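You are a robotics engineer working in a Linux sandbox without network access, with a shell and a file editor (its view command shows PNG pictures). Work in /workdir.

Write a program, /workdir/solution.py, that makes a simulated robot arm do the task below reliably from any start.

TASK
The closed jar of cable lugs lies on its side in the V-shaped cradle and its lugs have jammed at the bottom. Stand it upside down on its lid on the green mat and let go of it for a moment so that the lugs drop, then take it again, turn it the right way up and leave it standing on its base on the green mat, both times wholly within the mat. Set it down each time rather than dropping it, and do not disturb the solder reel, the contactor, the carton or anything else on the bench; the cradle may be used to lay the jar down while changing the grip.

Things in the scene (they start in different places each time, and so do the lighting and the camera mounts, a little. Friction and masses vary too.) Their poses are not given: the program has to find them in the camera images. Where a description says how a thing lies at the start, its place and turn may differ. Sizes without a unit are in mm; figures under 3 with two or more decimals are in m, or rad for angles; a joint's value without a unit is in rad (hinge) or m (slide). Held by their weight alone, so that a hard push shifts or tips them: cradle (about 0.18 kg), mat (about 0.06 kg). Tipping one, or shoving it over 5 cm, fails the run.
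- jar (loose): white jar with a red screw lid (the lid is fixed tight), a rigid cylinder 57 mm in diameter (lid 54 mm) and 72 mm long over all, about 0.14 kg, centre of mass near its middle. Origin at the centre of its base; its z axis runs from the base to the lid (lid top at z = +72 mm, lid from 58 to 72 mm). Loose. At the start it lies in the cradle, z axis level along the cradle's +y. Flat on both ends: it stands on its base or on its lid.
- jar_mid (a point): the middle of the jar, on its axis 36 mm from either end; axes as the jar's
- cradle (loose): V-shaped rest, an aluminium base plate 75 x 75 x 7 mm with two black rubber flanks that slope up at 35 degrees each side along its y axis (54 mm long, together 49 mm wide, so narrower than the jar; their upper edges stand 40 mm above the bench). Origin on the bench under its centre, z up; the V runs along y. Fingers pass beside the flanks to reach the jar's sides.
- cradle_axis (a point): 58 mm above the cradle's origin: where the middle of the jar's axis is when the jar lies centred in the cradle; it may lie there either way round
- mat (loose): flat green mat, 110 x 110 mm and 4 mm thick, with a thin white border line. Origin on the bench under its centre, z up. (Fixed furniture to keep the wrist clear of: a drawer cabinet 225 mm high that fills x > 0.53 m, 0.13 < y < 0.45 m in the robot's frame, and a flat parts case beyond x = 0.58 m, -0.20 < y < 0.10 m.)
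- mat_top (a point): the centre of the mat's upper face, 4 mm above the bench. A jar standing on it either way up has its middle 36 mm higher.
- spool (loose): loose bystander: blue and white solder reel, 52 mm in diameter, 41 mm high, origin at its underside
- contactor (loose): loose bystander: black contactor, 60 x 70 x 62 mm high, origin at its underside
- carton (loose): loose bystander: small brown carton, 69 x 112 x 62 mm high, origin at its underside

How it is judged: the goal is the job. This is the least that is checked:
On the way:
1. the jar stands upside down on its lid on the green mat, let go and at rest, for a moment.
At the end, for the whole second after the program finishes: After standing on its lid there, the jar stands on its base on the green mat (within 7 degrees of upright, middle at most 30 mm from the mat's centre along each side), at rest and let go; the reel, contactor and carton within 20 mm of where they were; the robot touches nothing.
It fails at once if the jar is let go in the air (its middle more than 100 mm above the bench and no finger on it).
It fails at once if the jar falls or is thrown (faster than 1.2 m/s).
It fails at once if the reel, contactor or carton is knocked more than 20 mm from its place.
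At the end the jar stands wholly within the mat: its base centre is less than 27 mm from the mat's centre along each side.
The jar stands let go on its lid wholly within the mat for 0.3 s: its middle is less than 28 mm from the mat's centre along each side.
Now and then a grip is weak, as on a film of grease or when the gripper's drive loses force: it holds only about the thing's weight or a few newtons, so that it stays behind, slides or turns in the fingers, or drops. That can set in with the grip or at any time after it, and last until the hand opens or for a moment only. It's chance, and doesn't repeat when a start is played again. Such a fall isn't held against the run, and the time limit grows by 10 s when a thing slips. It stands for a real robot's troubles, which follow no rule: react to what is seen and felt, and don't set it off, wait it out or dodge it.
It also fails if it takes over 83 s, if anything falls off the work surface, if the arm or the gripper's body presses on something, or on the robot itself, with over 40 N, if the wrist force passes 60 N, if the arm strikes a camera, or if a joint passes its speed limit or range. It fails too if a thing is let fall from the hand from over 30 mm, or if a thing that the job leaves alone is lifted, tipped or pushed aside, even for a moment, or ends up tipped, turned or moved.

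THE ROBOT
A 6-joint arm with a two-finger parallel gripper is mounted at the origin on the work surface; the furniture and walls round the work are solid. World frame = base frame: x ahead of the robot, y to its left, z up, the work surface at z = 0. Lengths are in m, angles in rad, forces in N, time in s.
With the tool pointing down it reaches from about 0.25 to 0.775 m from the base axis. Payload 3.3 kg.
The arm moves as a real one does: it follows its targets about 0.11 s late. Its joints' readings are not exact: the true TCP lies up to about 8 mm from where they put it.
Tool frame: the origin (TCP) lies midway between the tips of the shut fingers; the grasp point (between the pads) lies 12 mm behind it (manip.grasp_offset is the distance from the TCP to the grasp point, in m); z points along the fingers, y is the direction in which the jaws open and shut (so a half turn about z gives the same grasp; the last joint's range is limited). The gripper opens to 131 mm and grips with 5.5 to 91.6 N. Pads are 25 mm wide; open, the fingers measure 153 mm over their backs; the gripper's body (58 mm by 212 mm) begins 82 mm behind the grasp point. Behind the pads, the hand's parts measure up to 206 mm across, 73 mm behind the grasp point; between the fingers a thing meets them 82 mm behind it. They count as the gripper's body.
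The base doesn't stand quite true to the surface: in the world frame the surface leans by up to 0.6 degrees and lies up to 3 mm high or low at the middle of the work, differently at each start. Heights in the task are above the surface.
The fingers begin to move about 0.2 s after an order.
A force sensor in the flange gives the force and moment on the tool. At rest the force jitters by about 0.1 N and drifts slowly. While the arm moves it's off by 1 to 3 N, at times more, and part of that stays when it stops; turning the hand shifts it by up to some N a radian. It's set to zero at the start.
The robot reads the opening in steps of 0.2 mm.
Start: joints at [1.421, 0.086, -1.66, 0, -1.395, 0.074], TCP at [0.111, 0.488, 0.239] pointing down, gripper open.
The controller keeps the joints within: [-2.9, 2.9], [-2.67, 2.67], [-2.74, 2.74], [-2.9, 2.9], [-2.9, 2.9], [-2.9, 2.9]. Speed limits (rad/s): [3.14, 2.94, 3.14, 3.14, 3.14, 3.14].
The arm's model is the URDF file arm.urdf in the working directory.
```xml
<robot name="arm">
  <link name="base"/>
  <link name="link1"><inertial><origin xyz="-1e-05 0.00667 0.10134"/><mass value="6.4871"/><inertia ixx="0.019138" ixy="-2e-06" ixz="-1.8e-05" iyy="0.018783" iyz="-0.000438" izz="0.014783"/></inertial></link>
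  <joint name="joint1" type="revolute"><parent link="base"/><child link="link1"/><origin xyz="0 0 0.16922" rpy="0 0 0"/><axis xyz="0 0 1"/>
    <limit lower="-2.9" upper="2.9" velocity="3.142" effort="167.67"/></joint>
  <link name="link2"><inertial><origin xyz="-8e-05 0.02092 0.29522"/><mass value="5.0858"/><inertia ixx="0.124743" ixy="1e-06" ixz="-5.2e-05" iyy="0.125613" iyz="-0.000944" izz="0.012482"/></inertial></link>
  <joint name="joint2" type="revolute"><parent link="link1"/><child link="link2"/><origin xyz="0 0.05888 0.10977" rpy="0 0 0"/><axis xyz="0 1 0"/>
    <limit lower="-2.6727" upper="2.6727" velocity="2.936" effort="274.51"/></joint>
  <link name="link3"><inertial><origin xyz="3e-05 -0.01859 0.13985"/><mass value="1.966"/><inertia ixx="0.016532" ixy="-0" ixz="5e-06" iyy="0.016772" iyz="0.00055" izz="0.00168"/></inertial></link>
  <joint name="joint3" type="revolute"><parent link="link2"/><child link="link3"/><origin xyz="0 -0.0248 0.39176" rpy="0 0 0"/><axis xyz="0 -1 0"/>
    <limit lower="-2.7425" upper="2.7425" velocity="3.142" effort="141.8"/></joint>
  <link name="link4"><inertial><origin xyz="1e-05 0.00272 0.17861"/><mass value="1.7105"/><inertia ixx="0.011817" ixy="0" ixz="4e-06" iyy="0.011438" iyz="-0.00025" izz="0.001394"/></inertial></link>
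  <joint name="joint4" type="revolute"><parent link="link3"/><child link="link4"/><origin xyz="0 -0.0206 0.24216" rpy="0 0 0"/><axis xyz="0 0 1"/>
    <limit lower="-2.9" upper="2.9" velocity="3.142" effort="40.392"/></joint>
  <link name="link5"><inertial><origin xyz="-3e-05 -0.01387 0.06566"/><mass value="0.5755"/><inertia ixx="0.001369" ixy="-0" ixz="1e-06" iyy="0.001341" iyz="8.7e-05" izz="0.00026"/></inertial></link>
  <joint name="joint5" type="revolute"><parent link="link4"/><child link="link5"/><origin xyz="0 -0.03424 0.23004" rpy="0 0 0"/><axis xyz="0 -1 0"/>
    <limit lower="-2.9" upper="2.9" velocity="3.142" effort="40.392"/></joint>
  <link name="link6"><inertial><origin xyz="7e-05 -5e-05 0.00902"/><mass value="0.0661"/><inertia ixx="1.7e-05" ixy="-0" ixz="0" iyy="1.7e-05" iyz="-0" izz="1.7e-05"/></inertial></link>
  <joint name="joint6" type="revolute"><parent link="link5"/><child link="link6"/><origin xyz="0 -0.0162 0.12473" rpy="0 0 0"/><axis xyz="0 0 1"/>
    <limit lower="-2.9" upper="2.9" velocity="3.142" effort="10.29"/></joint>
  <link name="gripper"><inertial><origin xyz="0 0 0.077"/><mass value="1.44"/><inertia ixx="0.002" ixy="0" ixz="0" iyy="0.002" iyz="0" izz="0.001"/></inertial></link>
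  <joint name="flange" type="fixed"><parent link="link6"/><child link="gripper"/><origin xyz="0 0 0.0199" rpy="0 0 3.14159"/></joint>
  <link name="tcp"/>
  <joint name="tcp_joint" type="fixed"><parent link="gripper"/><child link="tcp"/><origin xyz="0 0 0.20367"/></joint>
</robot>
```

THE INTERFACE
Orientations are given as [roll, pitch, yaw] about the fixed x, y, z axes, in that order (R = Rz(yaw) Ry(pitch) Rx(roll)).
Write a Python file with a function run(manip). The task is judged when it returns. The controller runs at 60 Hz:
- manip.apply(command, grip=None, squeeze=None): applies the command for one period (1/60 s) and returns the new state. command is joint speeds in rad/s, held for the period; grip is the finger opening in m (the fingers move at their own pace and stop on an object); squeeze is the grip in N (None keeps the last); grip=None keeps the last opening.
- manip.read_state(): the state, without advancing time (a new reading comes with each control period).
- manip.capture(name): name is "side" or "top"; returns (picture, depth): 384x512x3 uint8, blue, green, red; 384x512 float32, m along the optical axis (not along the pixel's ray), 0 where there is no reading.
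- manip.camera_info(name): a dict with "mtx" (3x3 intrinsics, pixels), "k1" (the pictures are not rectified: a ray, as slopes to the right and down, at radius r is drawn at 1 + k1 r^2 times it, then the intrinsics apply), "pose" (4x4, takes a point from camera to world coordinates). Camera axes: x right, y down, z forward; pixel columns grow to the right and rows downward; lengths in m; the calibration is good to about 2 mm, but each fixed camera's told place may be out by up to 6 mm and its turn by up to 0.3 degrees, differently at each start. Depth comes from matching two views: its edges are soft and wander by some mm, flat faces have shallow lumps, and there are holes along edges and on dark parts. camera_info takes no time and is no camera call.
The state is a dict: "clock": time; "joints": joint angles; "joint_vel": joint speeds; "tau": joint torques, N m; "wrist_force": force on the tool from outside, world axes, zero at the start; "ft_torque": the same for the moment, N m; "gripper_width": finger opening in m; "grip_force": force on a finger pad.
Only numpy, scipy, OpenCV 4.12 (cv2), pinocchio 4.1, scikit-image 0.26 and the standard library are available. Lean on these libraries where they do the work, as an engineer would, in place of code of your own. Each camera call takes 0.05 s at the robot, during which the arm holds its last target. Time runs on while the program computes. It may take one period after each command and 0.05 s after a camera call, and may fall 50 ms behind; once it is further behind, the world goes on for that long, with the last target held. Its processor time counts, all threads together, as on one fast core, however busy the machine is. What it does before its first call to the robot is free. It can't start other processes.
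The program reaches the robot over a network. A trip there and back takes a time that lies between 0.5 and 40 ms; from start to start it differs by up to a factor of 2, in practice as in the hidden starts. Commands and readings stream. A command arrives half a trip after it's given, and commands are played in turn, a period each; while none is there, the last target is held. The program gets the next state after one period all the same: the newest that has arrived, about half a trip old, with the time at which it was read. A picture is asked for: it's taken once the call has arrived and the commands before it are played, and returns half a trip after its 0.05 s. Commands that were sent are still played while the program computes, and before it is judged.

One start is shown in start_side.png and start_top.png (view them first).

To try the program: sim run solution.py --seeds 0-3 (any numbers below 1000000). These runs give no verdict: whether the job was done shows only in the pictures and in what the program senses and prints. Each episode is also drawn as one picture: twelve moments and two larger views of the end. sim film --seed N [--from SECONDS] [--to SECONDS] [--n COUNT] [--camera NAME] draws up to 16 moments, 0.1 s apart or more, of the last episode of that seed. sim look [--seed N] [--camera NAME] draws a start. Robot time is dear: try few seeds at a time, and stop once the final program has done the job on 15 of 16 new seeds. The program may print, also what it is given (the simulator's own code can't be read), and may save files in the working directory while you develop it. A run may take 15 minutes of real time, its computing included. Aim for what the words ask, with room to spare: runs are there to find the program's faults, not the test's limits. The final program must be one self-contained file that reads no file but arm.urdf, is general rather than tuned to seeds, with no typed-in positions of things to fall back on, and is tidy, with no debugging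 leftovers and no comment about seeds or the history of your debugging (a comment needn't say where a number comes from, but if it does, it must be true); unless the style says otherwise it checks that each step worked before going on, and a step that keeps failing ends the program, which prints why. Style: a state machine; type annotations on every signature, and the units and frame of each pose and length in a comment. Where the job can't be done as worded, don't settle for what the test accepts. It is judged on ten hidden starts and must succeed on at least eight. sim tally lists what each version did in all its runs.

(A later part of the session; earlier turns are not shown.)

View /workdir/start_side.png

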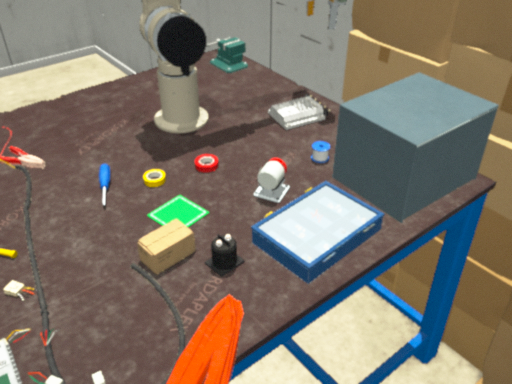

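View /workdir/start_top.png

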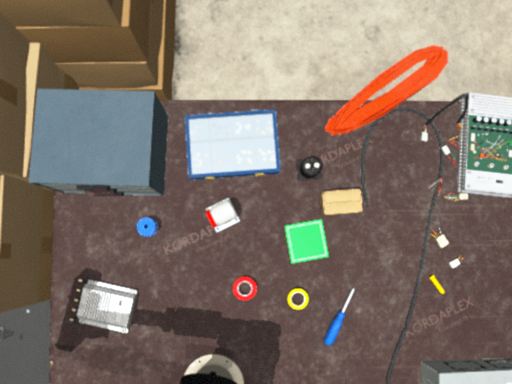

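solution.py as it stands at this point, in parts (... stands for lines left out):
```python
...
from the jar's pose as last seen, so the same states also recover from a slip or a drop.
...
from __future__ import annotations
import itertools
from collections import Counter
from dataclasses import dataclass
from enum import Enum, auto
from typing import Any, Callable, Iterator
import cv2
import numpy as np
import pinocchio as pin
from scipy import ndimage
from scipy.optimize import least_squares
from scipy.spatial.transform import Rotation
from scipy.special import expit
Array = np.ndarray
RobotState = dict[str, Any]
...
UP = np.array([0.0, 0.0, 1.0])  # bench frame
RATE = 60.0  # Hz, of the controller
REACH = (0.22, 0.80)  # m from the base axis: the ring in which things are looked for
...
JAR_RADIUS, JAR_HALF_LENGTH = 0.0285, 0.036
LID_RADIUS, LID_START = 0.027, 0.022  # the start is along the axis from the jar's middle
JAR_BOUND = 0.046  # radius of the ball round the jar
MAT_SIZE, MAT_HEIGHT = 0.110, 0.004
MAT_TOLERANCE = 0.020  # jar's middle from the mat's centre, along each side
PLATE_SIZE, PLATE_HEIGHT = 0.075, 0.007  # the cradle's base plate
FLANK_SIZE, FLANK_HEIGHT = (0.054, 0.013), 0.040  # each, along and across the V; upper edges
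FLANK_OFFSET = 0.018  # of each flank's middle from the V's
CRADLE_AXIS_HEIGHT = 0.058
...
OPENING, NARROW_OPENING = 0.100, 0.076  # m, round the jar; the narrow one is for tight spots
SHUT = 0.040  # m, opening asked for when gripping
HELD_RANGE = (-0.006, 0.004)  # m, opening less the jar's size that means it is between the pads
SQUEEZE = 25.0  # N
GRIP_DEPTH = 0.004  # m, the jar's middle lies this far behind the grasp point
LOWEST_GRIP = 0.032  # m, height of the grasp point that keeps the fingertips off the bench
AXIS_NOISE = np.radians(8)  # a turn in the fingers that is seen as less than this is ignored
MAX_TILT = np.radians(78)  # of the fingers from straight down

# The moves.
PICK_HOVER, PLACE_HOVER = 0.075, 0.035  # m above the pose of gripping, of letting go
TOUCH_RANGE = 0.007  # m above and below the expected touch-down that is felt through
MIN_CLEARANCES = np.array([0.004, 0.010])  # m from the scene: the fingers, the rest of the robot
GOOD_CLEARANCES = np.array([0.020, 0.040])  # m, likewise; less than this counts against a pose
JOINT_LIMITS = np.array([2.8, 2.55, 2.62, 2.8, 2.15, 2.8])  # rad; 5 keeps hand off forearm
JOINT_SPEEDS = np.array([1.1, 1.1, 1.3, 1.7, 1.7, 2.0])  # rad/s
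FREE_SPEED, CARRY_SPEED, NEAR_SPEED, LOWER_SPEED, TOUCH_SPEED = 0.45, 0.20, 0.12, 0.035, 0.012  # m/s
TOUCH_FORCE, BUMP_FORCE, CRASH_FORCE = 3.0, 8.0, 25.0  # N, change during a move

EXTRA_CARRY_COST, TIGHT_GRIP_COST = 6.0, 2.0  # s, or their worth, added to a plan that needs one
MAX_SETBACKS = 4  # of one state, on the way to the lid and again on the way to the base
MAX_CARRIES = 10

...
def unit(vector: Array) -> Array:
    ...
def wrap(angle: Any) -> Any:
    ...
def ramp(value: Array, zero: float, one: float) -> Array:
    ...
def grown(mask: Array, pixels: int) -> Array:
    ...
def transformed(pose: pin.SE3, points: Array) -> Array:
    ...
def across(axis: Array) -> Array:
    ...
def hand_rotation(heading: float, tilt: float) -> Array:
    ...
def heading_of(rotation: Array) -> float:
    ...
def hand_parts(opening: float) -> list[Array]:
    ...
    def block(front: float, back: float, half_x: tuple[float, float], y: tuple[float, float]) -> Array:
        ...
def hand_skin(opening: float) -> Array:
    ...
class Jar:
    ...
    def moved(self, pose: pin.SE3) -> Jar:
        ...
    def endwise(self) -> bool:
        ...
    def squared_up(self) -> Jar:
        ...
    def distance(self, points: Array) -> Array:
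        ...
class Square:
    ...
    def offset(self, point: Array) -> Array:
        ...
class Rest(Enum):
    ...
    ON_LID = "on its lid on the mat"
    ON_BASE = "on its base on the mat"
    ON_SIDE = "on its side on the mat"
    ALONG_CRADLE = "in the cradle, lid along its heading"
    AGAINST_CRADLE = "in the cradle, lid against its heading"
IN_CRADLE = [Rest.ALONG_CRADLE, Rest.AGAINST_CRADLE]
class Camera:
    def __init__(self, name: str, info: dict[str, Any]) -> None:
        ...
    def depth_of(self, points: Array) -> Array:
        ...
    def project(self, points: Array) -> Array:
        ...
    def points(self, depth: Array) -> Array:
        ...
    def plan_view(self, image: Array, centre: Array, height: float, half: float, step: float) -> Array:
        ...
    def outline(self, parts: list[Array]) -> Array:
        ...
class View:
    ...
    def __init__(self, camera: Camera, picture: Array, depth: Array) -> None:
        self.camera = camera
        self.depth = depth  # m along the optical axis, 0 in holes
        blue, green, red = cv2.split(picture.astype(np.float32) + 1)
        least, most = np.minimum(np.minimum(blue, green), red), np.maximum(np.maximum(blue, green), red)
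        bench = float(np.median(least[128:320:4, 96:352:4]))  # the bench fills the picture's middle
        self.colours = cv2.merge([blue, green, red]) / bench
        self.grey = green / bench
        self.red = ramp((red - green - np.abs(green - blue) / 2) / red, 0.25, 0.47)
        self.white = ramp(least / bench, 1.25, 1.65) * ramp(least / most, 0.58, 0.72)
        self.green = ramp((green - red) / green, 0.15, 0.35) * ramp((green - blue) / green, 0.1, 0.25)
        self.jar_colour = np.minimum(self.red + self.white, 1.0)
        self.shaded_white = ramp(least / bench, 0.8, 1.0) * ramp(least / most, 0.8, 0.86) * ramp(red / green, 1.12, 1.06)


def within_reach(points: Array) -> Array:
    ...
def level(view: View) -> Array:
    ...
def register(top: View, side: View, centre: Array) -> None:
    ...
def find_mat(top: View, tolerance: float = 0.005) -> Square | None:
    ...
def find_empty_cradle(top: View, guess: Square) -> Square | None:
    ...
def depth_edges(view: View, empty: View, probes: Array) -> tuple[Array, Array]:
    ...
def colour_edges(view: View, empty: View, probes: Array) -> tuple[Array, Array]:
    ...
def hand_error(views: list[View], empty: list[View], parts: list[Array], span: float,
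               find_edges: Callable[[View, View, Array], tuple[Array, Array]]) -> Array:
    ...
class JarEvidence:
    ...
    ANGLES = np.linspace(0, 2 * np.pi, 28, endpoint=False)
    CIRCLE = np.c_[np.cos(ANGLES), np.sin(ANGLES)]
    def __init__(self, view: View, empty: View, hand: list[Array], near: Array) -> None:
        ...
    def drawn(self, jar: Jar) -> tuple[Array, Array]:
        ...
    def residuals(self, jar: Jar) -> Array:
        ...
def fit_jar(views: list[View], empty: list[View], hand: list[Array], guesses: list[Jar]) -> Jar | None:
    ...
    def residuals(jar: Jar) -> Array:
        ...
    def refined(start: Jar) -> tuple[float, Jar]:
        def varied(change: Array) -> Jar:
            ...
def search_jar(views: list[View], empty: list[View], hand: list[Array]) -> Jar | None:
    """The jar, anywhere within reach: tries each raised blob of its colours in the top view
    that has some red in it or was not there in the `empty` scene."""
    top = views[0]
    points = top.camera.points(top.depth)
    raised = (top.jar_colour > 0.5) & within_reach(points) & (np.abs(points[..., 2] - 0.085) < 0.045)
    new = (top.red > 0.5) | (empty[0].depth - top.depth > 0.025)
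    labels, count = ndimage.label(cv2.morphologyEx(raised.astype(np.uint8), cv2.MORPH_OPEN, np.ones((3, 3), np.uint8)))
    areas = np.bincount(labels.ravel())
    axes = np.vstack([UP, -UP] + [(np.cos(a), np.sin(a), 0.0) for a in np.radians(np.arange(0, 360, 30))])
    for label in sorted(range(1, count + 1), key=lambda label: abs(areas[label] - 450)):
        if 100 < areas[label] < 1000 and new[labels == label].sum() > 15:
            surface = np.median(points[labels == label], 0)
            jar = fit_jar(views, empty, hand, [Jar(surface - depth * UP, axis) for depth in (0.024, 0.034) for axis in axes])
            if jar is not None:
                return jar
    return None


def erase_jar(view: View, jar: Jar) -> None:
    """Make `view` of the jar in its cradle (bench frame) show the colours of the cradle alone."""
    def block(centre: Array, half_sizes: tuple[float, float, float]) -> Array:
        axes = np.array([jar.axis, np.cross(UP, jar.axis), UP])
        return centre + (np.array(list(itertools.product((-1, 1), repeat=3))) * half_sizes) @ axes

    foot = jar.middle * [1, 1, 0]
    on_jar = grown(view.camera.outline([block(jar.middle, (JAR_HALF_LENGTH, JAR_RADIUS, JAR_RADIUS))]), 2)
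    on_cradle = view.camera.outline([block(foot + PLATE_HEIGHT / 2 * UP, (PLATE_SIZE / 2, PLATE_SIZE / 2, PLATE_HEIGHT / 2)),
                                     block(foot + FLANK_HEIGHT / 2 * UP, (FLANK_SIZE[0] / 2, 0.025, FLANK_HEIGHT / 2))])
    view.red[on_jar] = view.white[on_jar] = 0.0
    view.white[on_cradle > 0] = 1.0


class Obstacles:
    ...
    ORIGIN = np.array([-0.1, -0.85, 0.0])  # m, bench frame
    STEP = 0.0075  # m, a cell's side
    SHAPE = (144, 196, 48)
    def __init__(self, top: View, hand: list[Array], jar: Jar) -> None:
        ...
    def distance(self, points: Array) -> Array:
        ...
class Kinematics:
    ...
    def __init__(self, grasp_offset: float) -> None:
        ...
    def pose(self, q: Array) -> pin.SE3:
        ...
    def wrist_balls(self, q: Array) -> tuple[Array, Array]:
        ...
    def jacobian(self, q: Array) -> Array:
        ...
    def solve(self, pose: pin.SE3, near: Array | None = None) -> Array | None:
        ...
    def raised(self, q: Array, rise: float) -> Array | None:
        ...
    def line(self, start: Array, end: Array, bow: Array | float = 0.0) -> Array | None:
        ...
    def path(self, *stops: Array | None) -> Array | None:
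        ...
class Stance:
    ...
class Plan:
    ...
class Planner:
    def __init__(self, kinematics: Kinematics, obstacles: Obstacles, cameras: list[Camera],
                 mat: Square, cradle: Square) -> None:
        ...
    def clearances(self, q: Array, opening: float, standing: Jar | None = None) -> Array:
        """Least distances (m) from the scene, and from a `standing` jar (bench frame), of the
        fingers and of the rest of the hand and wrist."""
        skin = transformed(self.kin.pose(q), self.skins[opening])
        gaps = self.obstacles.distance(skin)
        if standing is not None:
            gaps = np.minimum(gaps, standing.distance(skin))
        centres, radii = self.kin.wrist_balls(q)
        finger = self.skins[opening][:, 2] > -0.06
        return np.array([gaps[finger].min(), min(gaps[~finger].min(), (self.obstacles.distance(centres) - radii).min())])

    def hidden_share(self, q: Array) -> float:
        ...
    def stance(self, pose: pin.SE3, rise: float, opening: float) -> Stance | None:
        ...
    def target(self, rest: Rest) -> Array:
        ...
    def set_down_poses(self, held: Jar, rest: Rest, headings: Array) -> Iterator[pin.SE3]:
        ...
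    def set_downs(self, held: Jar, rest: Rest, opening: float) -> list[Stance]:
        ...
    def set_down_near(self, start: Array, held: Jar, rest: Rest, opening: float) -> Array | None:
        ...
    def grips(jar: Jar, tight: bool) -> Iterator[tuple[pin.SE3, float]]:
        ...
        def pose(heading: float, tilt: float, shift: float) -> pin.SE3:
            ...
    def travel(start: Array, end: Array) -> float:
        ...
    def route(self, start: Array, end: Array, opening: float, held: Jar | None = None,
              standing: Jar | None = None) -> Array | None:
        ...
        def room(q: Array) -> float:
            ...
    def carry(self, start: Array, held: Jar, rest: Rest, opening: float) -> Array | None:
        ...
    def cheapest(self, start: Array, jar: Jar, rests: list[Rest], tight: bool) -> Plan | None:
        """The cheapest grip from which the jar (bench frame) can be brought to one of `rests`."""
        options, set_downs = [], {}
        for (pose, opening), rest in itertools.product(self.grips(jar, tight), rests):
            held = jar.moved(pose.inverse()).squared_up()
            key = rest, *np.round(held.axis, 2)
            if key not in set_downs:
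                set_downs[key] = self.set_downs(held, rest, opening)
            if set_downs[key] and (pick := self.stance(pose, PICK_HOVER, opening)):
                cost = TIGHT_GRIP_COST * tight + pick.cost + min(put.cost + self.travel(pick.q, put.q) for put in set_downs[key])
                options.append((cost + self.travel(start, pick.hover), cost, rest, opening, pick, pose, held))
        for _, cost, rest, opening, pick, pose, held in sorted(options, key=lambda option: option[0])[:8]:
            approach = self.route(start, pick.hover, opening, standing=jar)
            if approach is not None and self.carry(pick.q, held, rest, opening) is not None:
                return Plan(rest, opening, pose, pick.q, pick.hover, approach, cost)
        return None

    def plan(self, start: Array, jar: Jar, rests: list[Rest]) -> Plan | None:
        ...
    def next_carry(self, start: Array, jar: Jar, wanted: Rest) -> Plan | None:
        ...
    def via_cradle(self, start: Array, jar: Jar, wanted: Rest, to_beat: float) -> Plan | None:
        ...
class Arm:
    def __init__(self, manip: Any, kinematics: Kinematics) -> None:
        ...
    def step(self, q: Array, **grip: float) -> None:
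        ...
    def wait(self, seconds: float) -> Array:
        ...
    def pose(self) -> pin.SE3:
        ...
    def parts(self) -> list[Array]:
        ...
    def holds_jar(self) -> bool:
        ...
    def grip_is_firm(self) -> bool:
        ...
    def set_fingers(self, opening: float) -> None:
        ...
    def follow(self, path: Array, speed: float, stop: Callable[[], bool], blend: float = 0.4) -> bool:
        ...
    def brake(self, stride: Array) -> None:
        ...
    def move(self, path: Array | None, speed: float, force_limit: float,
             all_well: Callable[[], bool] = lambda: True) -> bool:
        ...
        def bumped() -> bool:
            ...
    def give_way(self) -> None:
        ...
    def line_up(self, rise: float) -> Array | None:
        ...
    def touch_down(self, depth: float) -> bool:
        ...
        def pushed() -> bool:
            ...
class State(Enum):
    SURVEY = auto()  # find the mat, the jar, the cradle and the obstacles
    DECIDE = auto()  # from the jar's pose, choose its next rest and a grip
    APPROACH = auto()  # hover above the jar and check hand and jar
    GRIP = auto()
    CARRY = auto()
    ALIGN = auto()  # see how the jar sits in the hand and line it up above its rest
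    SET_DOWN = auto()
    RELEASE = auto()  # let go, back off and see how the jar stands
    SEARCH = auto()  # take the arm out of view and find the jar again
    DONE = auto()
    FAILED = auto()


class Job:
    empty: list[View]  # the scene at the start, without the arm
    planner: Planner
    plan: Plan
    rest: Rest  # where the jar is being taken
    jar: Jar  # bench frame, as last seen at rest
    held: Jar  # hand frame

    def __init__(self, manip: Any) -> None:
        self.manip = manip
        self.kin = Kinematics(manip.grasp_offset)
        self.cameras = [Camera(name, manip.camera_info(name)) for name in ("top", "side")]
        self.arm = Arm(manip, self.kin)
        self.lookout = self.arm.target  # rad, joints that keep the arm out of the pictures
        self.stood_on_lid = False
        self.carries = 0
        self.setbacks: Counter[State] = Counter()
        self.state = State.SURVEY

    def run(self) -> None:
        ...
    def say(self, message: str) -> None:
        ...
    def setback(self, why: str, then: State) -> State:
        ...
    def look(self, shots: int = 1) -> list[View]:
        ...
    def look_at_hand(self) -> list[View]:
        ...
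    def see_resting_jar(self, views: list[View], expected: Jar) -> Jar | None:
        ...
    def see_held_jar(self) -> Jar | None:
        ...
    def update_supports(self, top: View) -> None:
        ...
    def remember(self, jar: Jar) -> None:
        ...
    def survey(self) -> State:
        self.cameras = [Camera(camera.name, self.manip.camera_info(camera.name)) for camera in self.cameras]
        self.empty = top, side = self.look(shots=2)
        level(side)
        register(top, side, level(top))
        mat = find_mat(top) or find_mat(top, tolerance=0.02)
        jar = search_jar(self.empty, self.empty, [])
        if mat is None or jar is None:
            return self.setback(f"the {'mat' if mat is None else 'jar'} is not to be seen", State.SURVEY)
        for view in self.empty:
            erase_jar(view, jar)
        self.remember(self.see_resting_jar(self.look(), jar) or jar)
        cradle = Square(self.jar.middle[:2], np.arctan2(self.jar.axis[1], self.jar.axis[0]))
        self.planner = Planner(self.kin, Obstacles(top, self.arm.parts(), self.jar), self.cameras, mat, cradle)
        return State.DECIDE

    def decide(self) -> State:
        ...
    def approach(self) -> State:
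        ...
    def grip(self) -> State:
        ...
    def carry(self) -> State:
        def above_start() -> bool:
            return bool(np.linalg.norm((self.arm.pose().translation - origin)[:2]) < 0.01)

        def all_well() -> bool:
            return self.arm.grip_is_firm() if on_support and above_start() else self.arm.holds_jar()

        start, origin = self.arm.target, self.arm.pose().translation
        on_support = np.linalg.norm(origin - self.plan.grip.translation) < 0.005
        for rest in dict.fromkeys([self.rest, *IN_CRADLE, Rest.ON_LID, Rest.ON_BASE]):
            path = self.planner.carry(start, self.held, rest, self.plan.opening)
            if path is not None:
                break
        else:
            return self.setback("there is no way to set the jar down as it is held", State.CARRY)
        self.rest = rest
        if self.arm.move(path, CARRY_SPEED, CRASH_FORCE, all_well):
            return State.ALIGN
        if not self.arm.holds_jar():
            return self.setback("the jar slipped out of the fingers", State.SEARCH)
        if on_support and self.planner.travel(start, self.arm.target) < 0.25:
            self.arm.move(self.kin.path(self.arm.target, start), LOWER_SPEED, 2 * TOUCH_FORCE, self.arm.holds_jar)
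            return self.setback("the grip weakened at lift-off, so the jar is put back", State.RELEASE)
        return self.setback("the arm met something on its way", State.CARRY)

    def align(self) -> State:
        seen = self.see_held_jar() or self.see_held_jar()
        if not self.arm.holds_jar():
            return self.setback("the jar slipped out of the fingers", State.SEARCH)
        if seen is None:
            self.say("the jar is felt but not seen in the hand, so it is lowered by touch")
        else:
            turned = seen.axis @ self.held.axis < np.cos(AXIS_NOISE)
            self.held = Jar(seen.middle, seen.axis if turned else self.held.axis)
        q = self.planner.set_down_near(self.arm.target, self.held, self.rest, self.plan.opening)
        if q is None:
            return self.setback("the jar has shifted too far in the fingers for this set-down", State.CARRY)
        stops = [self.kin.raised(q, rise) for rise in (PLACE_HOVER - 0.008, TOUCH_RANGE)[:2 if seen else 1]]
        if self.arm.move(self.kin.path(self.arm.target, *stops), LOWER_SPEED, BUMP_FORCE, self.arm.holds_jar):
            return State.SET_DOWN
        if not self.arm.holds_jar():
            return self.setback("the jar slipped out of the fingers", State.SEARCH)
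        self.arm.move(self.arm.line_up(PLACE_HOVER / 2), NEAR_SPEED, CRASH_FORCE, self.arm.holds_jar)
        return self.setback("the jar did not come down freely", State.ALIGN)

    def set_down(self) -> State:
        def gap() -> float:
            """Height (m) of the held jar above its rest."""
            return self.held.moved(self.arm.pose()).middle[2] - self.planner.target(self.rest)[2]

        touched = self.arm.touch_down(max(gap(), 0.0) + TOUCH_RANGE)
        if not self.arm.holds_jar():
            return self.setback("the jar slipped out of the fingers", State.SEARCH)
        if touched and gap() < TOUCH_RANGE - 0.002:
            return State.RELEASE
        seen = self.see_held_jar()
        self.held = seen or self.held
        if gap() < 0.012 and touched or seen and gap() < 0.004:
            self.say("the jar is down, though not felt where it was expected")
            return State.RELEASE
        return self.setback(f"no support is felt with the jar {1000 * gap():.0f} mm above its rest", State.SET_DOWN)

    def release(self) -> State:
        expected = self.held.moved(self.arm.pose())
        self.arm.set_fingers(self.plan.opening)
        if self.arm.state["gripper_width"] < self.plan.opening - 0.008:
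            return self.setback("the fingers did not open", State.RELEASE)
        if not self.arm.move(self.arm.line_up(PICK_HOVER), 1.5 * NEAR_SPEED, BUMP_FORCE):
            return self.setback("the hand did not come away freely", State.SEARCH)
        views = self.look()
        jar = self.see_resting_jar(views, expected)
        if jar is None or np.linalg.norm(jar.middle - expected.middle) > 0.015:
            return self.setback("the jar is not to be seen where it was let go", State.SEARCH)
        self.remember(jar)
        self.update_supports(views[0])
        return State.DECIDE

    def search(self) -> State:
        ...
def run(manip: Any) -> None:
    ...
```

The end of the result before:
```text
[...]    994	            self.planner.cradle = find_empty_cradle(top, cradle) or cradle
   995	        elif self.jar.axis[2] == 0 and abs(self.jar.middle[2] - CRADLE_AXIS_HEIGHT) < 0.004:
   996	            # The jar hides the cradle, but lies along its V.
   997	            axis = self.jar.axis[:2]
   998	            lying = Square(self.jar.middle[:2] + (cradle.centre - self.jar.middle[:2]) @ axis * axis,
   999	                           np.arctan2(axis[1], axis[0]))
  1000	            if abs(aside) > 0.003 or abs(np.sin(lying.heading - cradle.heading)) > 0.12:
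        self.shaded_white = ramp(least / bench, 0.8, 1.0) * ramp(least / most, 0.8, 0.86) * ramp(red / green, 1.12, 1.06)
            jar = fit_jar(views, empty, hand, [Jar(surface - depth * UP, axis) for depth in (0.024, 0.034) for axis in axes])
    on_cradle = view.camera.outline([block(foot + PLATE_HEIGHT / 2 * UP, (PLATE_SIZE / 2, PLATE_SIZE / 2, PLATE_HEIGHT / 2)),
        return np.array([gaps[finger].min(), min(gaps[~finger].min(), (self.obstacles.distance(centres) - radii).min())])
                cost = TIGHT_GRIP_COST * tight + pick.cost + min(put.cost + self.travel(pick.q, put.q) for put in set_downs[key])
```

```bash
cd /workdir; python3 - <<'E'
import pickle,glob,numpy as np,itertools,collections
R=collections.defaultdict(list)
for f in glob.glob('data/r*.pkl'):
    L=pickle.load(open(f,'rb'))['log']
    mv=[False]+[np.abs(L[i][1]-L[i-1][1]).max()>0 for i in range(1,len(L))]
    for (m,s),g in itertools.groupby(range(len(L)),key=lambda i:(mv[i],L[i][0])):
        g=list(g)
        if m and len(g)>15:
            F=np.array([L[i][2]['wrist_force'] for i in g]);R[s].append(np.linalg.norm(F-F[0],axis=1).max())
for s in R: print(s,len(R[s]),np.round(np.sort(R[s])[-8:],1))
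E
python3 - <<'E'
exec(open('ed.py').read())
rep('''        self.shaded_white = ramp(least / bench, 0.8, 1.0) * ramp(least / most, 0.8, 0.86) * ramp(red / green, 1.12, 1.06)''','''        neutral = ramp(least / most, 0.8, 0.86) * ramp(red / green, 1.12, 1.06)
        self.shaded_white = ramp(least / bench, 0.8, 1.0) * neutral''')
rep('''            jar = fit_jar(views, empty, hand, [Jar(surface - depth * UP, axis) for depth in (0.024, 0.034) for axis in axes])''','''            guesses = [Jar(surface - depth * UP, axis) for depth in (0.024, 0.034) for axis in axes]
            jar = fit_jar(views, empty, hand, guesses)''')
between("    def block(centre: Array, half_sizes","    view.red[on_jar]",'''    def block(length: float, width: float, bottom: float, top: float) -> Array:
        """Corners (m, bench frame) of a box lined up with the jar."""
        corners = itertools.product((-length / 2, length / 2), (-width / 2, width / 2), (bottom, top))
        return jar.middle * [1, 1, 0] + np.array(list(corners)) @ [jar.axis, np.cross(UP, jar.axis), UP]

    bottom, top = jar.middle[2] - JAR_RADIUS, jar.middle[2] + JAR_RADIUS
    on_jar = grown(view.camera.outline([block(2 * JAR_HALF_LENGTH, 2 * JAR_RADIUS, bottom, top)]), 2)
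    on_cradle = view.camera.outline([block(PLATE_SIZE, PLATE_SIZE, 0.0, PLATE_HEIGHT),
                                     block(FLANK_SIZE[0], 2 * FLANK_OFFSET + FLANK_SIZE[1], 0.0, FLANK_HEIGHT)])
''')
rep('''        return np.array([gaps[finger].min(), min(gaps[~finger].min(), (self.obstacles.distance(centres) - radii).min())])''','''        wrist = (self.obstacles.distance(centres) - radii).min()
        return np.array([gaps[finger].min(), min(gaps[~finger].min(), wrist)])''')
rep('''                cost = TIGHT_GRIP_COST * tight + pick.cost + min(put.cost + self.travel(pick.q, put.q) for put in set_downs[key])''','''                onward = min(put.cost + self.travel(pick.q, put.q) for put in set_downs[key])
                cost = TIGHT_GRIP_COST * tight + pick.cost + onward''')
rep("0.035, 0.012  # m/s","0.035, 0.010  # m/s")
rep("# rad; 5 keeps hand off forearm","# rad; the fifth keeps the hand off the forearm")
rep('''        self.cameras = [Camera(name, manip.camera_info(name)) for name in ("top", "side")]
''','')
rep('''[Camera(camera.name, self.manip.camera_info(camera.name)) for camera in self.cameras]''','''[Camera(name, self.manip.camera_info(name)) for name in ("top", "side")]''')
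rep("class Job:\n","class Job:\n    \"\"\"The state machine: each state is a method that returns the next state.\"\"\"\n\n    cameras: list[Camera]\n")
between("        if on_support and self.planner.travel","    def align",'''        if on_support and self.planner.travel(start, self.arm.target) < 0.25:
            self.arm.move(self.kin.path(self.arm.target, start), LOWER_SPEED, BUMP_FORCE, self.arm.holds_jar)
            if np.linalg.norm(self.arm.pose().translation - origin) < 0.025:
                return self.setback("the grip weakened at lift-off, so the jar is put back", State.RELEASE)
        return self.setback("the carry was interrupted", State.CARRY)

''')
between("        if gap() < 0.012 and touched","    def release",'''        if seen is None:
            is_down = touched
        else:
            is_down = gap() < (0.012 if touched else 0.004)
        if is_down:
            self.say("the jar is down, though not felt where it was expected")
            return State.RELEASE
        why = f"the jar is still {1000 * gap():.0f} mm above its rest"
        if not touched:
            return self.setback(why, State.SET_DOWN)
        self.arm.move(self.arm.line_up(PLACE_HOVER / 2), NEAR_SPEED, CRASH_FORCE, self.arm.holds_jar)
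        return self.setback(why, State.ALIGN)

''')
save()
E
sed -n '140,690p' solution.py; sed -n '/def remember/,$p' solution.py
```

```text
APPROACH 55 [ 7.1  7.6  7.6  8.2  8.3  8.7  9.5 14.4]
GRIP 55 [2.3 2.3 2.3 2.4 2.4 2.4 2.5 2.7]
CARRY 56 [11.4 11.5 11.9 12.7 12.7 12.9 15.  15.2]
ALIGN 49 [ 1.6  1.7  1.7  1.9  2.   3.3 20.9 47.7]
SET_DOWN 47 [13.9 14.  14.5 15.1 15.1 16.5 16.8 18.7]
RELEASE 48 [2.5 2.6 2.7 2.8 2.9 2.9 3.  3.1]
SEARCH 18 [4.3 4.9 6.2 6.6 7.5 7.5 8.6 9.1]
    middle: Array  # m, bench frame (hand frame where so noted)
    axis: Array  # unit vector from the base to the lid, same frame

    def moved(self, pose: pin.SE3) -> Jar:
        return Jar(transformed(pose, self.middle), pose.rotation @ self.axis)

    @property
    def endwise(self) -> bool:
        """For a jar in the hand frame: whether the pads are on its ends, not on its sides."""
        return abs(self.axis[1]) > 0.7

    def squared_up(self) -> Jar:
        """For a jar in the hand frame: the jar once the pads have shut on it."""
        return Jar(self.middle * [1, 0, 1], unit(self.axis * ([0, 1, 0] if self.endwise else [1, 0, 1])))

    def distance(self, points: Array) -> Array:
        """Signed distance (m) of points from the jar's surface."""
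        along = (points - self.middle) @ self.axis
        radial = np.linalg.norm(points - self.middle - along[..., None] * self.axis, axis=-1)
        return np.maximum(radial - JAR_RADIUS, np.abs(along) - JAR_HALF_LENGTH)


@dataclass
class Square:
    """The mat, or the cradle's plate."""
    centre: Array  # m, (x, y) in the bench frame
    heading: float  # rad about the bench's z, of one side; for the cradle, of the V

    def offset(self, point: Array) -> Array:
        """Where a bench-frame point lies (m) along and across the heading."""
        return (pin.rpy.rpyToMatrix(0.0, 0.0, -self.heading) @ [*(point[:2] - self.centre), 0.0])[:2]


class Rest(Enum):
    """A way to set the jar down."""
    ON_LID = "on its lid on the mat"
    ON_BASE = "on its base on the mat"
    ON_SIDE = "on its side on the mat"
    ALONG_CRADLE = "in the cradle, lid along its heading"
    AGAINST_CRADLE = "in the cradle, lid against its heading"


IN_CRADLE = [Rest.ALONG_CRADLE, Rest.AGAINST_CRADLE]


# ---------------------------------------------------------------- seeing

class Camera:
    def __init__(self, name: str, info: dict[str, Any]) -> None:
        self.name = name
        self.matrix = np.array(info["mtx"], float)
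        self.k1 = float(info["k1"])
        self.pose = pin.SE3(np.array(info["pose"], float))  # camera -> bench
        pixels = np.dstack(np.meshgrid(np.arange(512.0), np.arange(384.0)))
        slopes = cv2.undistortPoints(pixels.reshape(-1, 1, 2), self.matrix, np.array([self.k1, 0, 0, 0]))
        self.rays = np.dstack([slopes.reshape(384, 512, 2), np.ones((384, 512))])  # camera frame

    def depth_of(self, points: Array) -> Array:
        """Distance (m) of bench-frame points along the optical axis."""
        return (points - self.pose.translation) @ self.pose.rotation[:, 2]

    def project(self, points: Array) -> Array:
        """Bench frame (m) -> image."""
        local = (points - self.pose.translation) @ self.pose.rotation
        slopes = local[..., :2] / local[..., 2:]
        slopes = slopes * (1 + self.k1 * (slopes ** 2).sum(-1, keepdims=True))
        return slopes * np.diag(self.matrix)[:2] + self.matrix[:2, 2]

    def points(self, depth: Array) -> Array:
        """The point (m, bench frame) seen in each pixel."""
        return transformed(self.pose, self.rays * depth[..., None])

    def plan_view(self, image: Array, centre: Array, height: float, half: float, step: float) -> Array:
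        """`image` redrawn on the level plane at `height`: columns along x, rows along y,
        `step` m a pixel, `half` m each way from `centre` (bench frame)."""
        ticks = np.arange(-round(half / step), round(half / step) + 1) * step
        x, y = np.meshgrid(centre[0] + ticks, centre[1] + ticks)
        where = self.project(np.dstack([x, y, np.full_like(x, height)])).astype(np.float32)
        return cv2.remap(image.astype(np.float32), where, None, cv2.INTER_LINEAR)

    def outline(self, parts: list[Array]) -> Array:
        """Mask of the convex bodies with the given corners (m, bench frame)."""
        mask = np.zeros(self.rays.shape[:2], np.uint8)
        for corners in parts:
            hull = cv2.convexHull(np.round(16 * self.project(corners)).astype(np.int32))
            cv2.fillConvexPoly(mask, hull, 1, shift=4)
        return mask


class View:
    """One camera's picture, with how red, white and green (0 to 1) each pixel is."""

    def __init__(self, camera: Camera, picture: Array, depth: Array) -> None:
        self.camera = camera
        self.depth = depth  # m along the optical axis, 0 in holes
        blue, green, red = cv2.split(picture.astype(np.float32) + 1)
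        least, most = np.minimum(np.minimum(blue, green), red), np.maximum(np.maximum(blue, green), red)
        bench = float(np.median(least[128:320:4, 96:352:4]))  # the bench fills the picture's middle
        self.colours = cv2.merge([blue, green, red]) / bench
        self.grey = green / bench
        self.red = ramp((red - green - np.abs(green - blue) / 2) / red, 0.25, 0.47)
        self.white = ramp(least / bench, 1.25, 1.65) * ramp(least / most, 0.58, 0.72)
        self.green = ramp((green - red) / green, 0.15, 0.35) * ramp((green - blue) / green, 0.1, 0.25)
        self.jar_colour = np.minimum(self.red + self.white, 1.0)
        neutral = ramp(least / most, 0.8, 0.86) * ramp(red / green, 1.12, 1.06)
        self.shaded_white = ramp(least / bench, 0.8, 1.0) * neutral


def within_reach(points: Array) -> Array:
    radius = np.hypot(points[..., 0], points[..., 1])
    return (radius > REACH[0]) & (radius < REACH[1]) & (points[..., 0] > 0.1)


def level(view: View) -> Array:
    """Correct the camera's pose so that the bench lies at z = 0; returns the middle
    (m, bench frame) of the bench area used."""
    points = view.camera.points(view.depth)[::3, ::3]
    points = points[within_reach(points) & (np.abs(points[..., 2]) < 0.025)]
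    for band in (0.015, 0.008, 0.006, 0.006):
        middle = points.mean(0)
        normal = np.linalg.eigh(np.cov(points.T))[1][:, 0]
        points = points[np.abs((points - middle) @ normal) < band]
    turn = Rotation.align_vectors([UP], [normal * np.sign(normal[2])])[0].as_matrix()
    target = middle * [1, 1, 0]
    view.camera.pose = pin.SE3(turn, target - turn @ middle) * view.camera.pose
    return target


def register(top: View, side: View, centre: Array) -> None:
    """Shift the side camera's pose so that both cameras see the bench's marks in one place."""
    half, step = 0.26, 0.002  # m
    plans, flat = [], True
    for view in (top, side):
        raised = grown(np.abs(view.camera.points(view.depth)[..., 2]) * (view.depth > 0) > 0.015, 3)
        flat = flat & (view.camera.plan_view(~raised, centre, 0.0, half, step) > 0.99)
        plan = view.camera.plan_view(view.grey, centre, 0.0, half, step).clip(0.6, 1.5)
        plans.append(cv2.GaussianBlur(plan, (0, 0), 1.5) - cv2.GaussianBlur(plan, (0, 0), 6))
    margin = 12  # pixels of search
    inner = np.s_[margin:-margin, margin:-margin]
    score = cv2.matchTemplate(plans[0] * flat, (plans[1] * flat)[inner], cv2.TM_CCORR)
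    fine = cv2.resize(score, None, fx=5, fy=5, interpolation=cv2.INTER_CUBIC)
    shift = ((np.array(cv2.minMaxLoc(fine)[3]) - 2) / 5 - margin) * step
    side.camera.pose = pin.SE3(np.eye(3), np.array([*shift, 0.0])) * side.camera.pose


def find_mat(top: View, tolerance: float = 0.005) -> Square | None:
    """The mat, if an outline of its size to within `tolerance` (m) shows."""
    points = top.camera.points(top.depth)
    green = (top.green > 0.5) & within_reach(points) & (np.abs(points[..., 2]) < 0.02)
    if green.sum() < 300:
        return None
    near, half, step = np.median(points[green], 0), 0.11, 0.001  # m
    plan = top.camera.plan_view(top.green, near, MAT_HEIGHT, half, step) > 0.5
    plan = cv2.morphologyEx(plan.astype(np.uint8), cv2.MORPH_OPEN, np.ones((3, 3), np.uint8))
    if not plan.any():
        return None
    centre, sides, degrees = cv2.minAreaRect(cv2.findNonZero(plan))
    blur = 0.0055  # m, about a pixel each side: the bright mat looks that much larger
    if np.abs(np.array(sides) * step - blur - MAT_SIZE).max() > tolerance:
        return None
    return Square(near[:2] + np.array(centre) * step - half, np.radians(degrees))


def find_empty_cradle(top: View, guess: Square) -> Square | None:
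    """The cradle near `guess`, if it shows clearly as dark flanks on a bright plate."""
    half, step, size = 0.10, 0.00125, 77  # m, m, pixels of the pattern
    plan = top.camera.plan_view(top.grey.clip(0.6, 1.7), guess.centre, PLATE_HEIGHT, half, step)
    eye = top.camera.pose.translation
    parallax = (guess.centre - eye[:2]) * (0.9 * FLANK_HEIGHT - PLATE_HEIGHT) / eye[2]
    best, found = 0.7, None
    for heading in guess.heading + np.radians(np.arange(-70, 71, 2)):
        pattern = np.ones((size, size), np.float32)
        flank = FLANK_OFFSET * np.array([-np.sin(heading), np.cos(heading)])
        for shift, sides, shade in ((np.zeros(2), (PLATE_SIZE + 0.003,) * 2, 1.7),
                                    (parallax + flank, FLANK_SIZE, 0.6), (parallax - flank, FLANK_SIZE, 0.6)):
            box = (tuple(size // 2 + shift / step), tuple(np.array(sides) / step - 1), np.degrees(heading))
            cv2.fillConvexPoly(pattern, np.round(16 * cv2.boxPoints(box)).astype(np.int32), shade, shift=4)
        scores = cv2.matchTemplate(plan, cv2.GaussianBlur(pattern, (0, 0), 1.5), cv2.TM_CCOEFF_NORMED)
        _, score, _, corner = cv2.minMaxLoc(scores)
        if score > best:
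            best, found = score, Square(guess.centre + (np.array(corner) + size // 2) * step - half, heading)
    return found


def depth_edges(view: View, empty: View, probes: Array) -> tuple[Array, Array]:
    """For each row of `probes` (image, running in across an outline): the index at which the
    depth first comes nearer than in the `empty` scene, and whether there is such an edge."""
    solid = ((view.depth == 0) | (empty.depth - view.depth > 0.03)).astype(np.float32)
    solid = cv2.GaussianBlur(cv2.medianBlur(solid, 3), (0, 0), 0.7)
    profiles = cv2.remap(solid, probes, None, cv2.INTER_LINEAR, borderValue=1.0) > 0.5
    return profiles.argmax(1), ~profiles[:, 0] & profiles.any(1)


def colour_edges(view: View, empty: View, probes: Array) -> tuple[Array, Array]:
    """Like `depth_edges`, for the sharpest change of colour that the `empty` scene lacks."""
    now, before = (np.linalg.norm(np.gradient(cv2.remap(seen.colours, probes, None, cv2.INTER_CUBIC), axis=1), axis=2)
                   for seen in (view, empty))
    index = now.argmax(1)
    sharpness = now.max(1)
    return index, (index > 0) & (index < probes.shape[1] - 1) & (sharpness > np.maximum(0.06, before.max(1)))


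def hand_error(views: list[View], empty: list[View], parts: list[Array], span: float,
               find_edges: Callable[[View, View, Array], tuple[Array, Array]]) -> Array:
    """How far (m, bench frame) the hand is seen from where `parts` (corners, bench frame) put it,
    from the edges found within `span` pixels of its drawn outline."""
    steps = np.arange(span, -span - 0.01, -0.25)  # pixels outwards from the outline
    rows, misses = [], []
    for index, (view, before) in enumerate(zip(views, empty)):
        camera, middle = view.camera, np.vstack(parts).mean(0)
        drawn = cv2.GaussianBlur(camera.outline(parts).astype(np.float32), (0, 0), 1.0)
        row, column = np.nonzero(np.abs(drawn - 0.5) < 0.2)
        if not len(row):
            continue
        slope = np.stack([gradient[row, column] for gradient in np.gradient(drawn)[::-1]], 1)
        steepness = np.maximum(np.linalg.norm(slope, axis=1, keepdims=True), 0.1)
        normal = -slope / steepness
        edge = np.c_[column, row] + normal * (drawn[row, column, None] - 0.5) / steepness
        found, usable = find_edges(view, before, (edge[:, None] + steps[:, None] * normal[:, None]).astype(np.float32))
        jacobian = (camera.project(middle + 0.001 * np.eye(3)) - camera.project(middle)).T  # pixels/mm
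        swelling = np.tile(np.eye(len(views))[index], (usable.sum(), 1))  # blur widens the outline all round
        rows.append(np.c_[normal[usable] @ jacobian, swelling])
        misses.append(steps[found[usable]])
    design = np.vstack(rows + [np.eye(3 + len(views))])
    miss = np.concatenate(misses + [np.zeros(3 + len(views))])
    fit = least_squares(lambda x: design @ x - miss, np.zeros(design.shape[1]), jac=lambda x: design.copy(),
                        loss="soft_l1", f_scale=0.5)
    return fit.x[:3] / 1000


class JarEvidence:
    """The pixels of one view round `near` (m, bench frame), to compare a drawn jar with."""

    ANGLES = np.linspace(0, 2 * np.pi, 28, endpoint=False)
    CIRCLE = np.c_[np.cos(ANGLES), np.sin(ANGLES)]

    def __init__(self, view: View, empty: View, hand: list[Array], near: Array) -> None:
        self.camera = camera = view.camera
        points, distance = camera.points(view.depth), camera.depth_of(near)
        gaps = np.linalg.norm(points - near, axis=-1)
        colour = np.maximum(view.jar_colour, view.shaded_white * (gaps < JAR_BOUND))
        seam = grown(view.red > 0.5, 2) & grown((colour > 0.5) & (view.red < 0.1), 2)  # pink, where lid meets body
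        colour = np.where(seam, ndimage.grey_closing(colour, 3), colour)
        hidden = grown(camera.outline(hand), 2) & (view.red < 0.5)
        hidden |= grown((view.depth > 0) & (view.depth < distance - 0.06), 3)
        lookalike = (grown(empty.white > 0.3, 2) & (view.red < 0.5)) | (grown(empty.red > 0.3, 2) & (view.red > 0.1))
        surely_jar = (gaps < 0.055) & (points[..., 2] > 0.05)
        usable = ~hidden & ~((colour > 0.1) & lookalike & ~surely_jar)
        row, column = np.nonzero(usable)
        radius = 0.07 * camera.matrix[0, 0] / distance  # pixels
        close = np.hypot(*(np.c_[column, row] - camera.project(near)).T) < radius
        row, column = row[close], column[close]
        self.extent = self.CIRCLE @ np.array([column, row])  # of each pixel in each direction
        self.red, self.colour = view.red[row, column], colour[row, column]
        core = ~grown(colour < 0.5, 2) & (view.depth > 0)
        self.points = points[row, column][core[row, column]]  # m, bench frame

    def drawn(self, jar: Jar) -> tuple[Array, Array]:
        """How much of each pixel shows the lid, and how much any part of the jar."""
        rim, cover = self.CIRCLE @ across(jar.axis), []
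        for radius, ends in ((JAR_RADIUS, (-JAR_HALF_LENGTH, LID_START)), (LID_RADIUS, (LID_START, JAR_HALF_LENGTH))):
            corners = self.camera.project(np.vstack([jar.middle + end * jar.axis + radius * rim for end in ends]))
            outside = (self.extent - (self.CIRCLE @ corners.T).max(1, keepdims=True)).max(0)
            cover.append(expit(-outside / 0.45))
< truncated lines 272-459 >
...nts straight above that
    cost: float  # s, or their worth


@dataclass
class Plan:
    rest: Rest
    opening: float  # m
    grip: pin.SE3  # hand -> bench
    q: Array  # rad, joints at the grip
    hover: Array  # rad, joints straight above it
    approach: Array  # rad, joint path to the hover
    cost: float  # s, or their worth, of the grip and the set-down


class Planner:
    def __init__(self, kinematics: Kinematics, obstacles: Obstacles, cameras: list[Camera],
                 mat: Square, cradle: Square) -> None:
        self.kin, self.obstacles, self.cameras = kinematics, obstacles, cameras
        self.mat, self.cradle = mat, cradle
        self.skins = {opening: hand_skin(opening) for opening in (OPENING, NARROW_OPENING)}

    def clearances(self, q: Array, opening: float, standing: Jar | None = None) -> Array:
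        """Least distances (m) from the scene, and from a `standing` jar (bench frame), of the
        fingers and of the rest of the hand and wrist."""
        skin = transformed(self.kin.pose(q), self.skins[opening])
        gaps = self.obstacles.distance(skin)
        if standing is not None:
            gaps = np.minimum(gaps, standing.distance(skin))
        centres, radii = self.kin.wrist_balls(q)
        finger = self.skins[opening][:, 2] > -0.06
        wrist = (self.obstacles.distance(centres) - radii).min()
        return np.array([gaps[finger].min(), min(gaps[~finger].min(), wrist)])

    def hidden_share(self, q: Array) -> float:
        """How much the robot hides the grasp point's surroundings from the cameras, 0 to 1."""
        pose = self.kin.pose(q)
        spots = pose.translation + 0.025 * np.vstack([np.eye(3), -np.eye(3)])
        centres, radii = self.kin.wrist_balls(q)
        shares = []
        for camera in self.cameras:
            sight = unit(camera.pose.translation - pose.translation)
            rays = spots[:, None] + np.arange(0.06, 0.7, 0.02)[:, None] * sight
            in_body = (np.abs(transformed(pose.inverse(), rays) - [0, 0, -0.137]) < [0.03, 0.106, 0.055]).all(-1)
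            in_wrist = (np.linalg.norm(rays[:, :, None] - centres, axis=-1) < radii).any(-1)
            shares.append((in_body | in_wrist).any(1).mean())
        return float(np.mean(shares) + np.prod(shares)) / 2

    def stance(self, pose: pin.SE3, rise: float, opening: float) -> Stance | None:
        q = self.kin.solve(pose)
        hover = None if q is None else self.kin.raised(q, rise)
        if hover is None or np.abs(hover - q)[3:].max() > 0.35:
            return None
        clearances = self.clearances(q, opening)
        if (clearances < MIN_CLEARANCES).any():
            return None
        tilt = np.arccos(np.clip(-pose.rotation[2, 2], -1, 1))
        crowding = np.square(np.maximum(0.0, 1 - clearances / GOOD_CLEARANCES)).sum()
        strain = ramp((np.abs(q) - JOINT_LIMITS).max(), -0.25, 0.0) + ramp(abs(q[4]), 0.45, 0.0)
        return Stance(q, hover, 22 * crowding + 3 * max(0.0, tilt - 0.8) + 2 * strain + 4 * self.hidden_share(q))

    def target(self, rest: Rest) -> Array:
        """The jar's middle (m, bench frame) when it rests there."""
        if rest in IN_CRADLE:
            return np.array([*self.cradle.centre, CRADLE_AXIS_HEIGHT])
        return np.array([*self.mat.centre, MAT_HEIGHT + (JAR_RADIUS if rest is Rest.ON_SIDE else JAR_HALF_LENGTH)])

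    def set_down_poses(self, held: Jar, rest: Rest, headings: Array) -> Iterator[pin.SE3]:
        """Hand poses that bring the `held` jar (hand frame) to `rest`; `headings` are for the mat."""
        facing = self.cradle.heading + (0.0 if rest is Rest.ALONG_CRADLE else np.pi)
        slant = np.arctan2(held.axis[0], held.axis[2])  # of the jar's axis from the fingers
        if held.endwise:
            tilts = np.radians([0, -15, 15, -30, 30]) if rest in IN_CRADLE else []
            ways = [(facing - np.sign(held.axis[1]) * np.pi / 2, tilt) for tilt in tilts]
        elif rest in IN_CRADLE:
            ways = [(facing, -np.pi / 2 - slant), (facing + np.pi, np.pi / 2 - slant)]
        else:
            turn = {Rest.ON_LID: 0.0, Rest.ON_BASE: np.pi, Rest.ON_SIDE: np.copysign(np.pi / 2, slant)}[rest]
            ways = [(heading, turn - slant) for heading in headings]
        for heading, tilt in ways:
            if abs(wrap(tilt)) <= MAX_TILT:
                rotation = hand_rotation(heading, tilt)
                yield pin.SE3(rotation, self.target(rest) - rotation @ held.middle)

    def set_downs(self, held: Jar, rest: Rest, opening: float) -> list[Stance]:
        poses = self.set_down_poses(held, rest, np.radians(np.arange(0, 360, 22.5)))
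        return [stance for pose in poses if (stance := self.stance(pose, PLACE_HOVER, opening))]

    def set_down_near(self, start: Array, held: Jar, rest: Rest, opening: float) -> Array | None:
        """Joints that bring the `held` jar (hand frame) to `rest` with little turning from `start`."""
        now = self.kin.pose(start).rotation
        for pose in self.set_down_poses(held, rest, np.array([heading_of(now)])):
            if np.linalg.norm(pin.log3(now.T @ pose.rotation)) < np.radians(14):
                q = self.kin.solve(pose, start)
                if q is not None and (self.clearances(q, opening) > MIN_CLEARANCES / 2).all():
                    return q
        return None

    @staticmethod
    def grips(jar: Jar, tight: bool) -> Iterator[tuple[pin.SE3, float]]:
    def remember(self, jar: Jar) -> None:
        """Note the resting jar's pose, with a nearly upright or level axis made exact."""
        axis = jar.axis
        if abs(axis[2]) > np.cos(np.radians(12)):
            axis = UP * np.sign(axis[2])
        elif abs(axis[2]) < np.sin(np.radians(8)):
            axis = unit(axis * [1, 1, 0])
        self.jar = Jar(jar.middle, axis)

    def survey(self) -> State:
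        self.cameras = [Camera(name, self.manip.camera_info(name)) for name in ("top", "side")]
        self.empty = top, side = self.look(shots=2)
        level(side)
        register(top, side, level(top))
        mat = find_mat(top) or find_mat(top, tolerance=0.02)
        jar = search_jar(self.empty, self.empty, [])
        if mat is None or jar is None:
            return self.setback(f"the {'mat' if mat is None else 'jar'} is not to be seen", State.SURVEY)
        for view in self.empty:
            erase_jar(view, jar)
        self.remember(self.see_resting_jar(self.look(), jar) or jar)
        cradle = Square(self.jar.middle[:2], np.arctan2(self.jar.axis[1], self.jar.axis[0]))
        self.planner = Planner(self.kin, Obstacles(top, self.arm.parts(), self.jar), self.cameras, mat, cradle)
        return State.DECIDE

    def decide(self) -> State:
        off_centre = np.abs(self.planner.mat.offset(self.jar.middle)).max()
        upright = self.jar.axis[2]
        if abs(upright) == 1 and off_centre < MAT_TOLERANCE:
            self.say(f"the jar stands on its {'base' if upright > 0 else 'lid'}, "
                     f"{1000 * off_centre:.0f} mm from the mat's centre")
            if upright > 0 and self.stood_on_lid:
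                return State.DONE
            if upright < 0 and not self.stood_on_lid:
                self.stood_on_lid = True
                self.setbacks.clear()
                self.arm.wait(0.5)
        self.carries += 1
        if self.carries > MAX_CARRIES:
            self.say(f"giving up, {MAX_CARRIES} attempts to carry the jar have not done the job")
            return State.FAILED
        plan = self.planner.next_carry(self.arm.target, self.jar, Rest.ON_BASE if self.stood_on_lid else Rest.ON_LID)
        if plan is None:
            return self.setback("no grip is clear of the surroundings and within reach", State.SEARCH)
        self.plan, self.rest = plan, plan.rest
        self.say(f"taking the jar at {np.round(self.jar.middle, 3)} to set it {plan.rest.value}")
        return State.APPROACH

    def approach(self) -> State:
        self.arm.step(self.arm.target, grip=self.plan.opening)
        if not self.arm.move(self.plan.approach, FREE_SPEED, CRASH_FORCE):
            return self.setback("the arm met something on its way", State.SEARCH)
        jar = self.see_resting_jar(self.look_at_hand(), self.jar)
        if jar is not None and np.linalg.norm(jar.middle - self.jar.middle) > 0.008:
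            self.remember(jar)
            return self.setback("the jar has moved", State.DECIDE)
        return State.GRIP

    def grip(self) -> State:
        q = self.kin.solve(self.plan.grip, self.plan.q)
        above = None if q is None else self.kin.raised(q, PICK_HOVER - 0.015)
        if not self.arm.move(self.kin.path(self.arm.target, above, q), NEAR_SPEED, BUMP_FORCE):
            return self.setback("the fingers did not get down beside the jar", State.SEARCH)
        self.held = self.jar.moved(self.arm.pose().inverse()).squared_up()
        self.arm.jar_width = 2 * (JAR_HALF_LENGTH if self.held.endwise else JAR_RADIUS)
        self.arm.set_fingers(SHUT)
        if not self.arm.holds_jar():
            return self.setback("the fingers did not close on the jar", State.SEARCH)
        return State.CARRY

    def carry(self) -> State:
        def above_start() -> bool:
            return bool(np.linalg.norm((self.arm.pose().translation - origin)[:2]) < 0.01)

        def all_well() -> bool:
            return self.arm.grip_is_firm() if on_support and above_start() else self.arm.holds_jar()

        start, origin = self.arm.target, self.arm.pose().translation
        on_support = np.linalg.norm(origin - self.plan.grip.translation) < 0.005
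        for rest in dict.fromkeys([self.rest, *IN_CRADLE, Rest.ON_LID, Rest.ON_BASE]):
            path = self.planner.carry(start, self.held, rest, self.plan.opening)
            if path is not None:
                break
        else:
            return self.setback("there is no way to set the jar down as it is held", State.CARRY)
        self.rest = rest
        if self.arm.move(path, CARRY_SPEED, CRASH_FORCE, all_well):
            return State.ALIGN
        if not self.arm.holds_jar():
            return self.setback("the jar slipped out of the fingers", State.SEARCH)
        if on_support and self.planner.travel(start, self.arm.target) < 0.25:
            self.arm.move(self.kin.path(self.arm.target, start), LOWER_SPEED, BUMP_FORCE, self.arm.holds_jar)
            if np.linalg.norm(self.arm.pose().translation - origin) < 0.025:
                return self.setback("the grip weakened at lift-off, so the jar is put back", State.RELEASE)
        return self.setback("the carry was interrupted", State.CARRY)

    def align(self) -> State:
        seen = self.see_held_jar() or self.see_held_jar()
        if not self.arm.holds_jar():
            return self.setback("the jar slipped out of the fingers", State.SEARCH)
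        if seen is None:
            self.say("the jar is felt but not seen in the hand, so it is lowered by touch")
        else:
            turned = seen.axis @ self.held.axis < np.cos(AXIS_NOISE)
            self.held = Jar(seen.middle, seen.axis if turned else self.held.axis)
        q = self.planner.set_down_near(self.arm.target, self.held, self.rest, self.plan.opening)
        if q is None:
            return self.setback("the jar has shifted too far in the fingers for this set-down", State.CARRY)
        stops = [self.kin.raised(q, rise) for rise in (PLACE_HOVER - 0.008, TOUCH_RANGE)[:2 if seen else 1]]
        if self.arm.move(self.kin.path(self.arm.target, *stops), LOWER_SPEED, BUMP_FORCE, self.arm.holds_jar):
            return State.SET_DOWN
        if not self.arm.holds_jar():
            return self.setback("the jar slipped out of the fingers", State.SEARCH)
        self.arm.move(self.arm.line_up(PLACE_HOVER / 2), NEAR_SPEED, CRASH_FORCE, self.arm.holds_jar)
        return self.setback("the jar did not come down freely", State.ALIGN)

    def set_down(self) -> State:
        def gap() -> float:
            """Height (m) of the held jar above its rest."""
            return self.held.moved(self.arm.pose()).middle[2] - self.planner.target(self.rest)[2]

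        touched = self.arm.touch_down(max(gap(), 0.0) + TOUCH_RANGE)
        if not self.arm.holds_jar():
            return self.setback("the jar slipped out of the fingers", State.SEARCH)
        if touched and gap() < TOUCH_RANGE - 0.002:
            return State.RELEASE
        seen = self.see_held_jar()
        self.held = seen or self.held
        if seen is None:
            is_down = touched
        else:
            is_down = gap() < (0.012 if touched else 0.004)
        if is_down:
            self.say("the jar is down, though not felt where it was expected")
            return State.RELEASE
        why = f"the jar is still {1000 * gap():.0f} mm above its rest"
        if not touched:
            return self.setback(why, State.SET_DOWN)
        self.arm.move(self.arm.line_up(PLACE_HOVER / 2), NEAR_SPEED, CRASH_FORCE, self.arm.holds_jar)
        return self.setback(why, State.ALIGN)

    def release(self) -> State:
        expected = self.held.moved(self.arm.pose())
        self.arm.set_fingers(self.plan.opening)
        if self.arm.state["gripper_width"] < self.plan.opening - 0.008:
            return self.setback("the fingers did not open", State.RELEASE)
        if not self.arm.move(self.arm.line_up(PICK_HOVER), 1.5 * NEAR_SPEED, BUMP_FORCE):
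            return self.setback("the hand did not come away freely", State.SEARCH)
        views = self.look()
        jar = self.see_resting_jar(views, expected)
        if jar is None or np.linalg.norm(jar.middle - expected.middle) > 0.015:
            return self.setback("the jar is not to be seen where it was let go", State.SEARCH)
        self.remember(jar)
        self.update_supports(views[0])
        return State.DECIDE

    def search(self) -> State:
        if self.planner.travel(self.arm.target, self.lookout) > 0.01:
            self.arm.set_fingers(self.plan.opening)
            rise = max(0.02, 0.16 - self.arm.pose().translation[2])
            self.arm.move(self.arm.line_up(rise), 1.5 * NEAR_SPEED, BUMP_FORCE)
            if not self.arm.move(self.planner.route(self.arm.target, self.lookout, OPENING), FREE_SPEED, CRASH_FORCE):
                self.say("the arm did not get out of view")
        jar = search_jar(self.look(), self.empty, self.arm.parts())
        if jar is None:
            self.arm.wait(0.5)
            return self.setback("the jar is nowhere to be seen", State.SEARCH)
        views = self.look()
        again = self.see_resting_jar(views, jar)
        if again is None or np.linalg.norm(again.middle - jar.middle) > 0.003:
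            self.arm.wait(1.0)
            return self.setback("the jar is still moving", State.SEARCH)
        self.remember(again)
        self.update_supports(views[0])
        return State.DECIDE


def run(manip: Any) -> None:
    job = Job(manip)
    job.run()
    job.say("the job is done" if job.state is State.DONE else "the job is not done")
```

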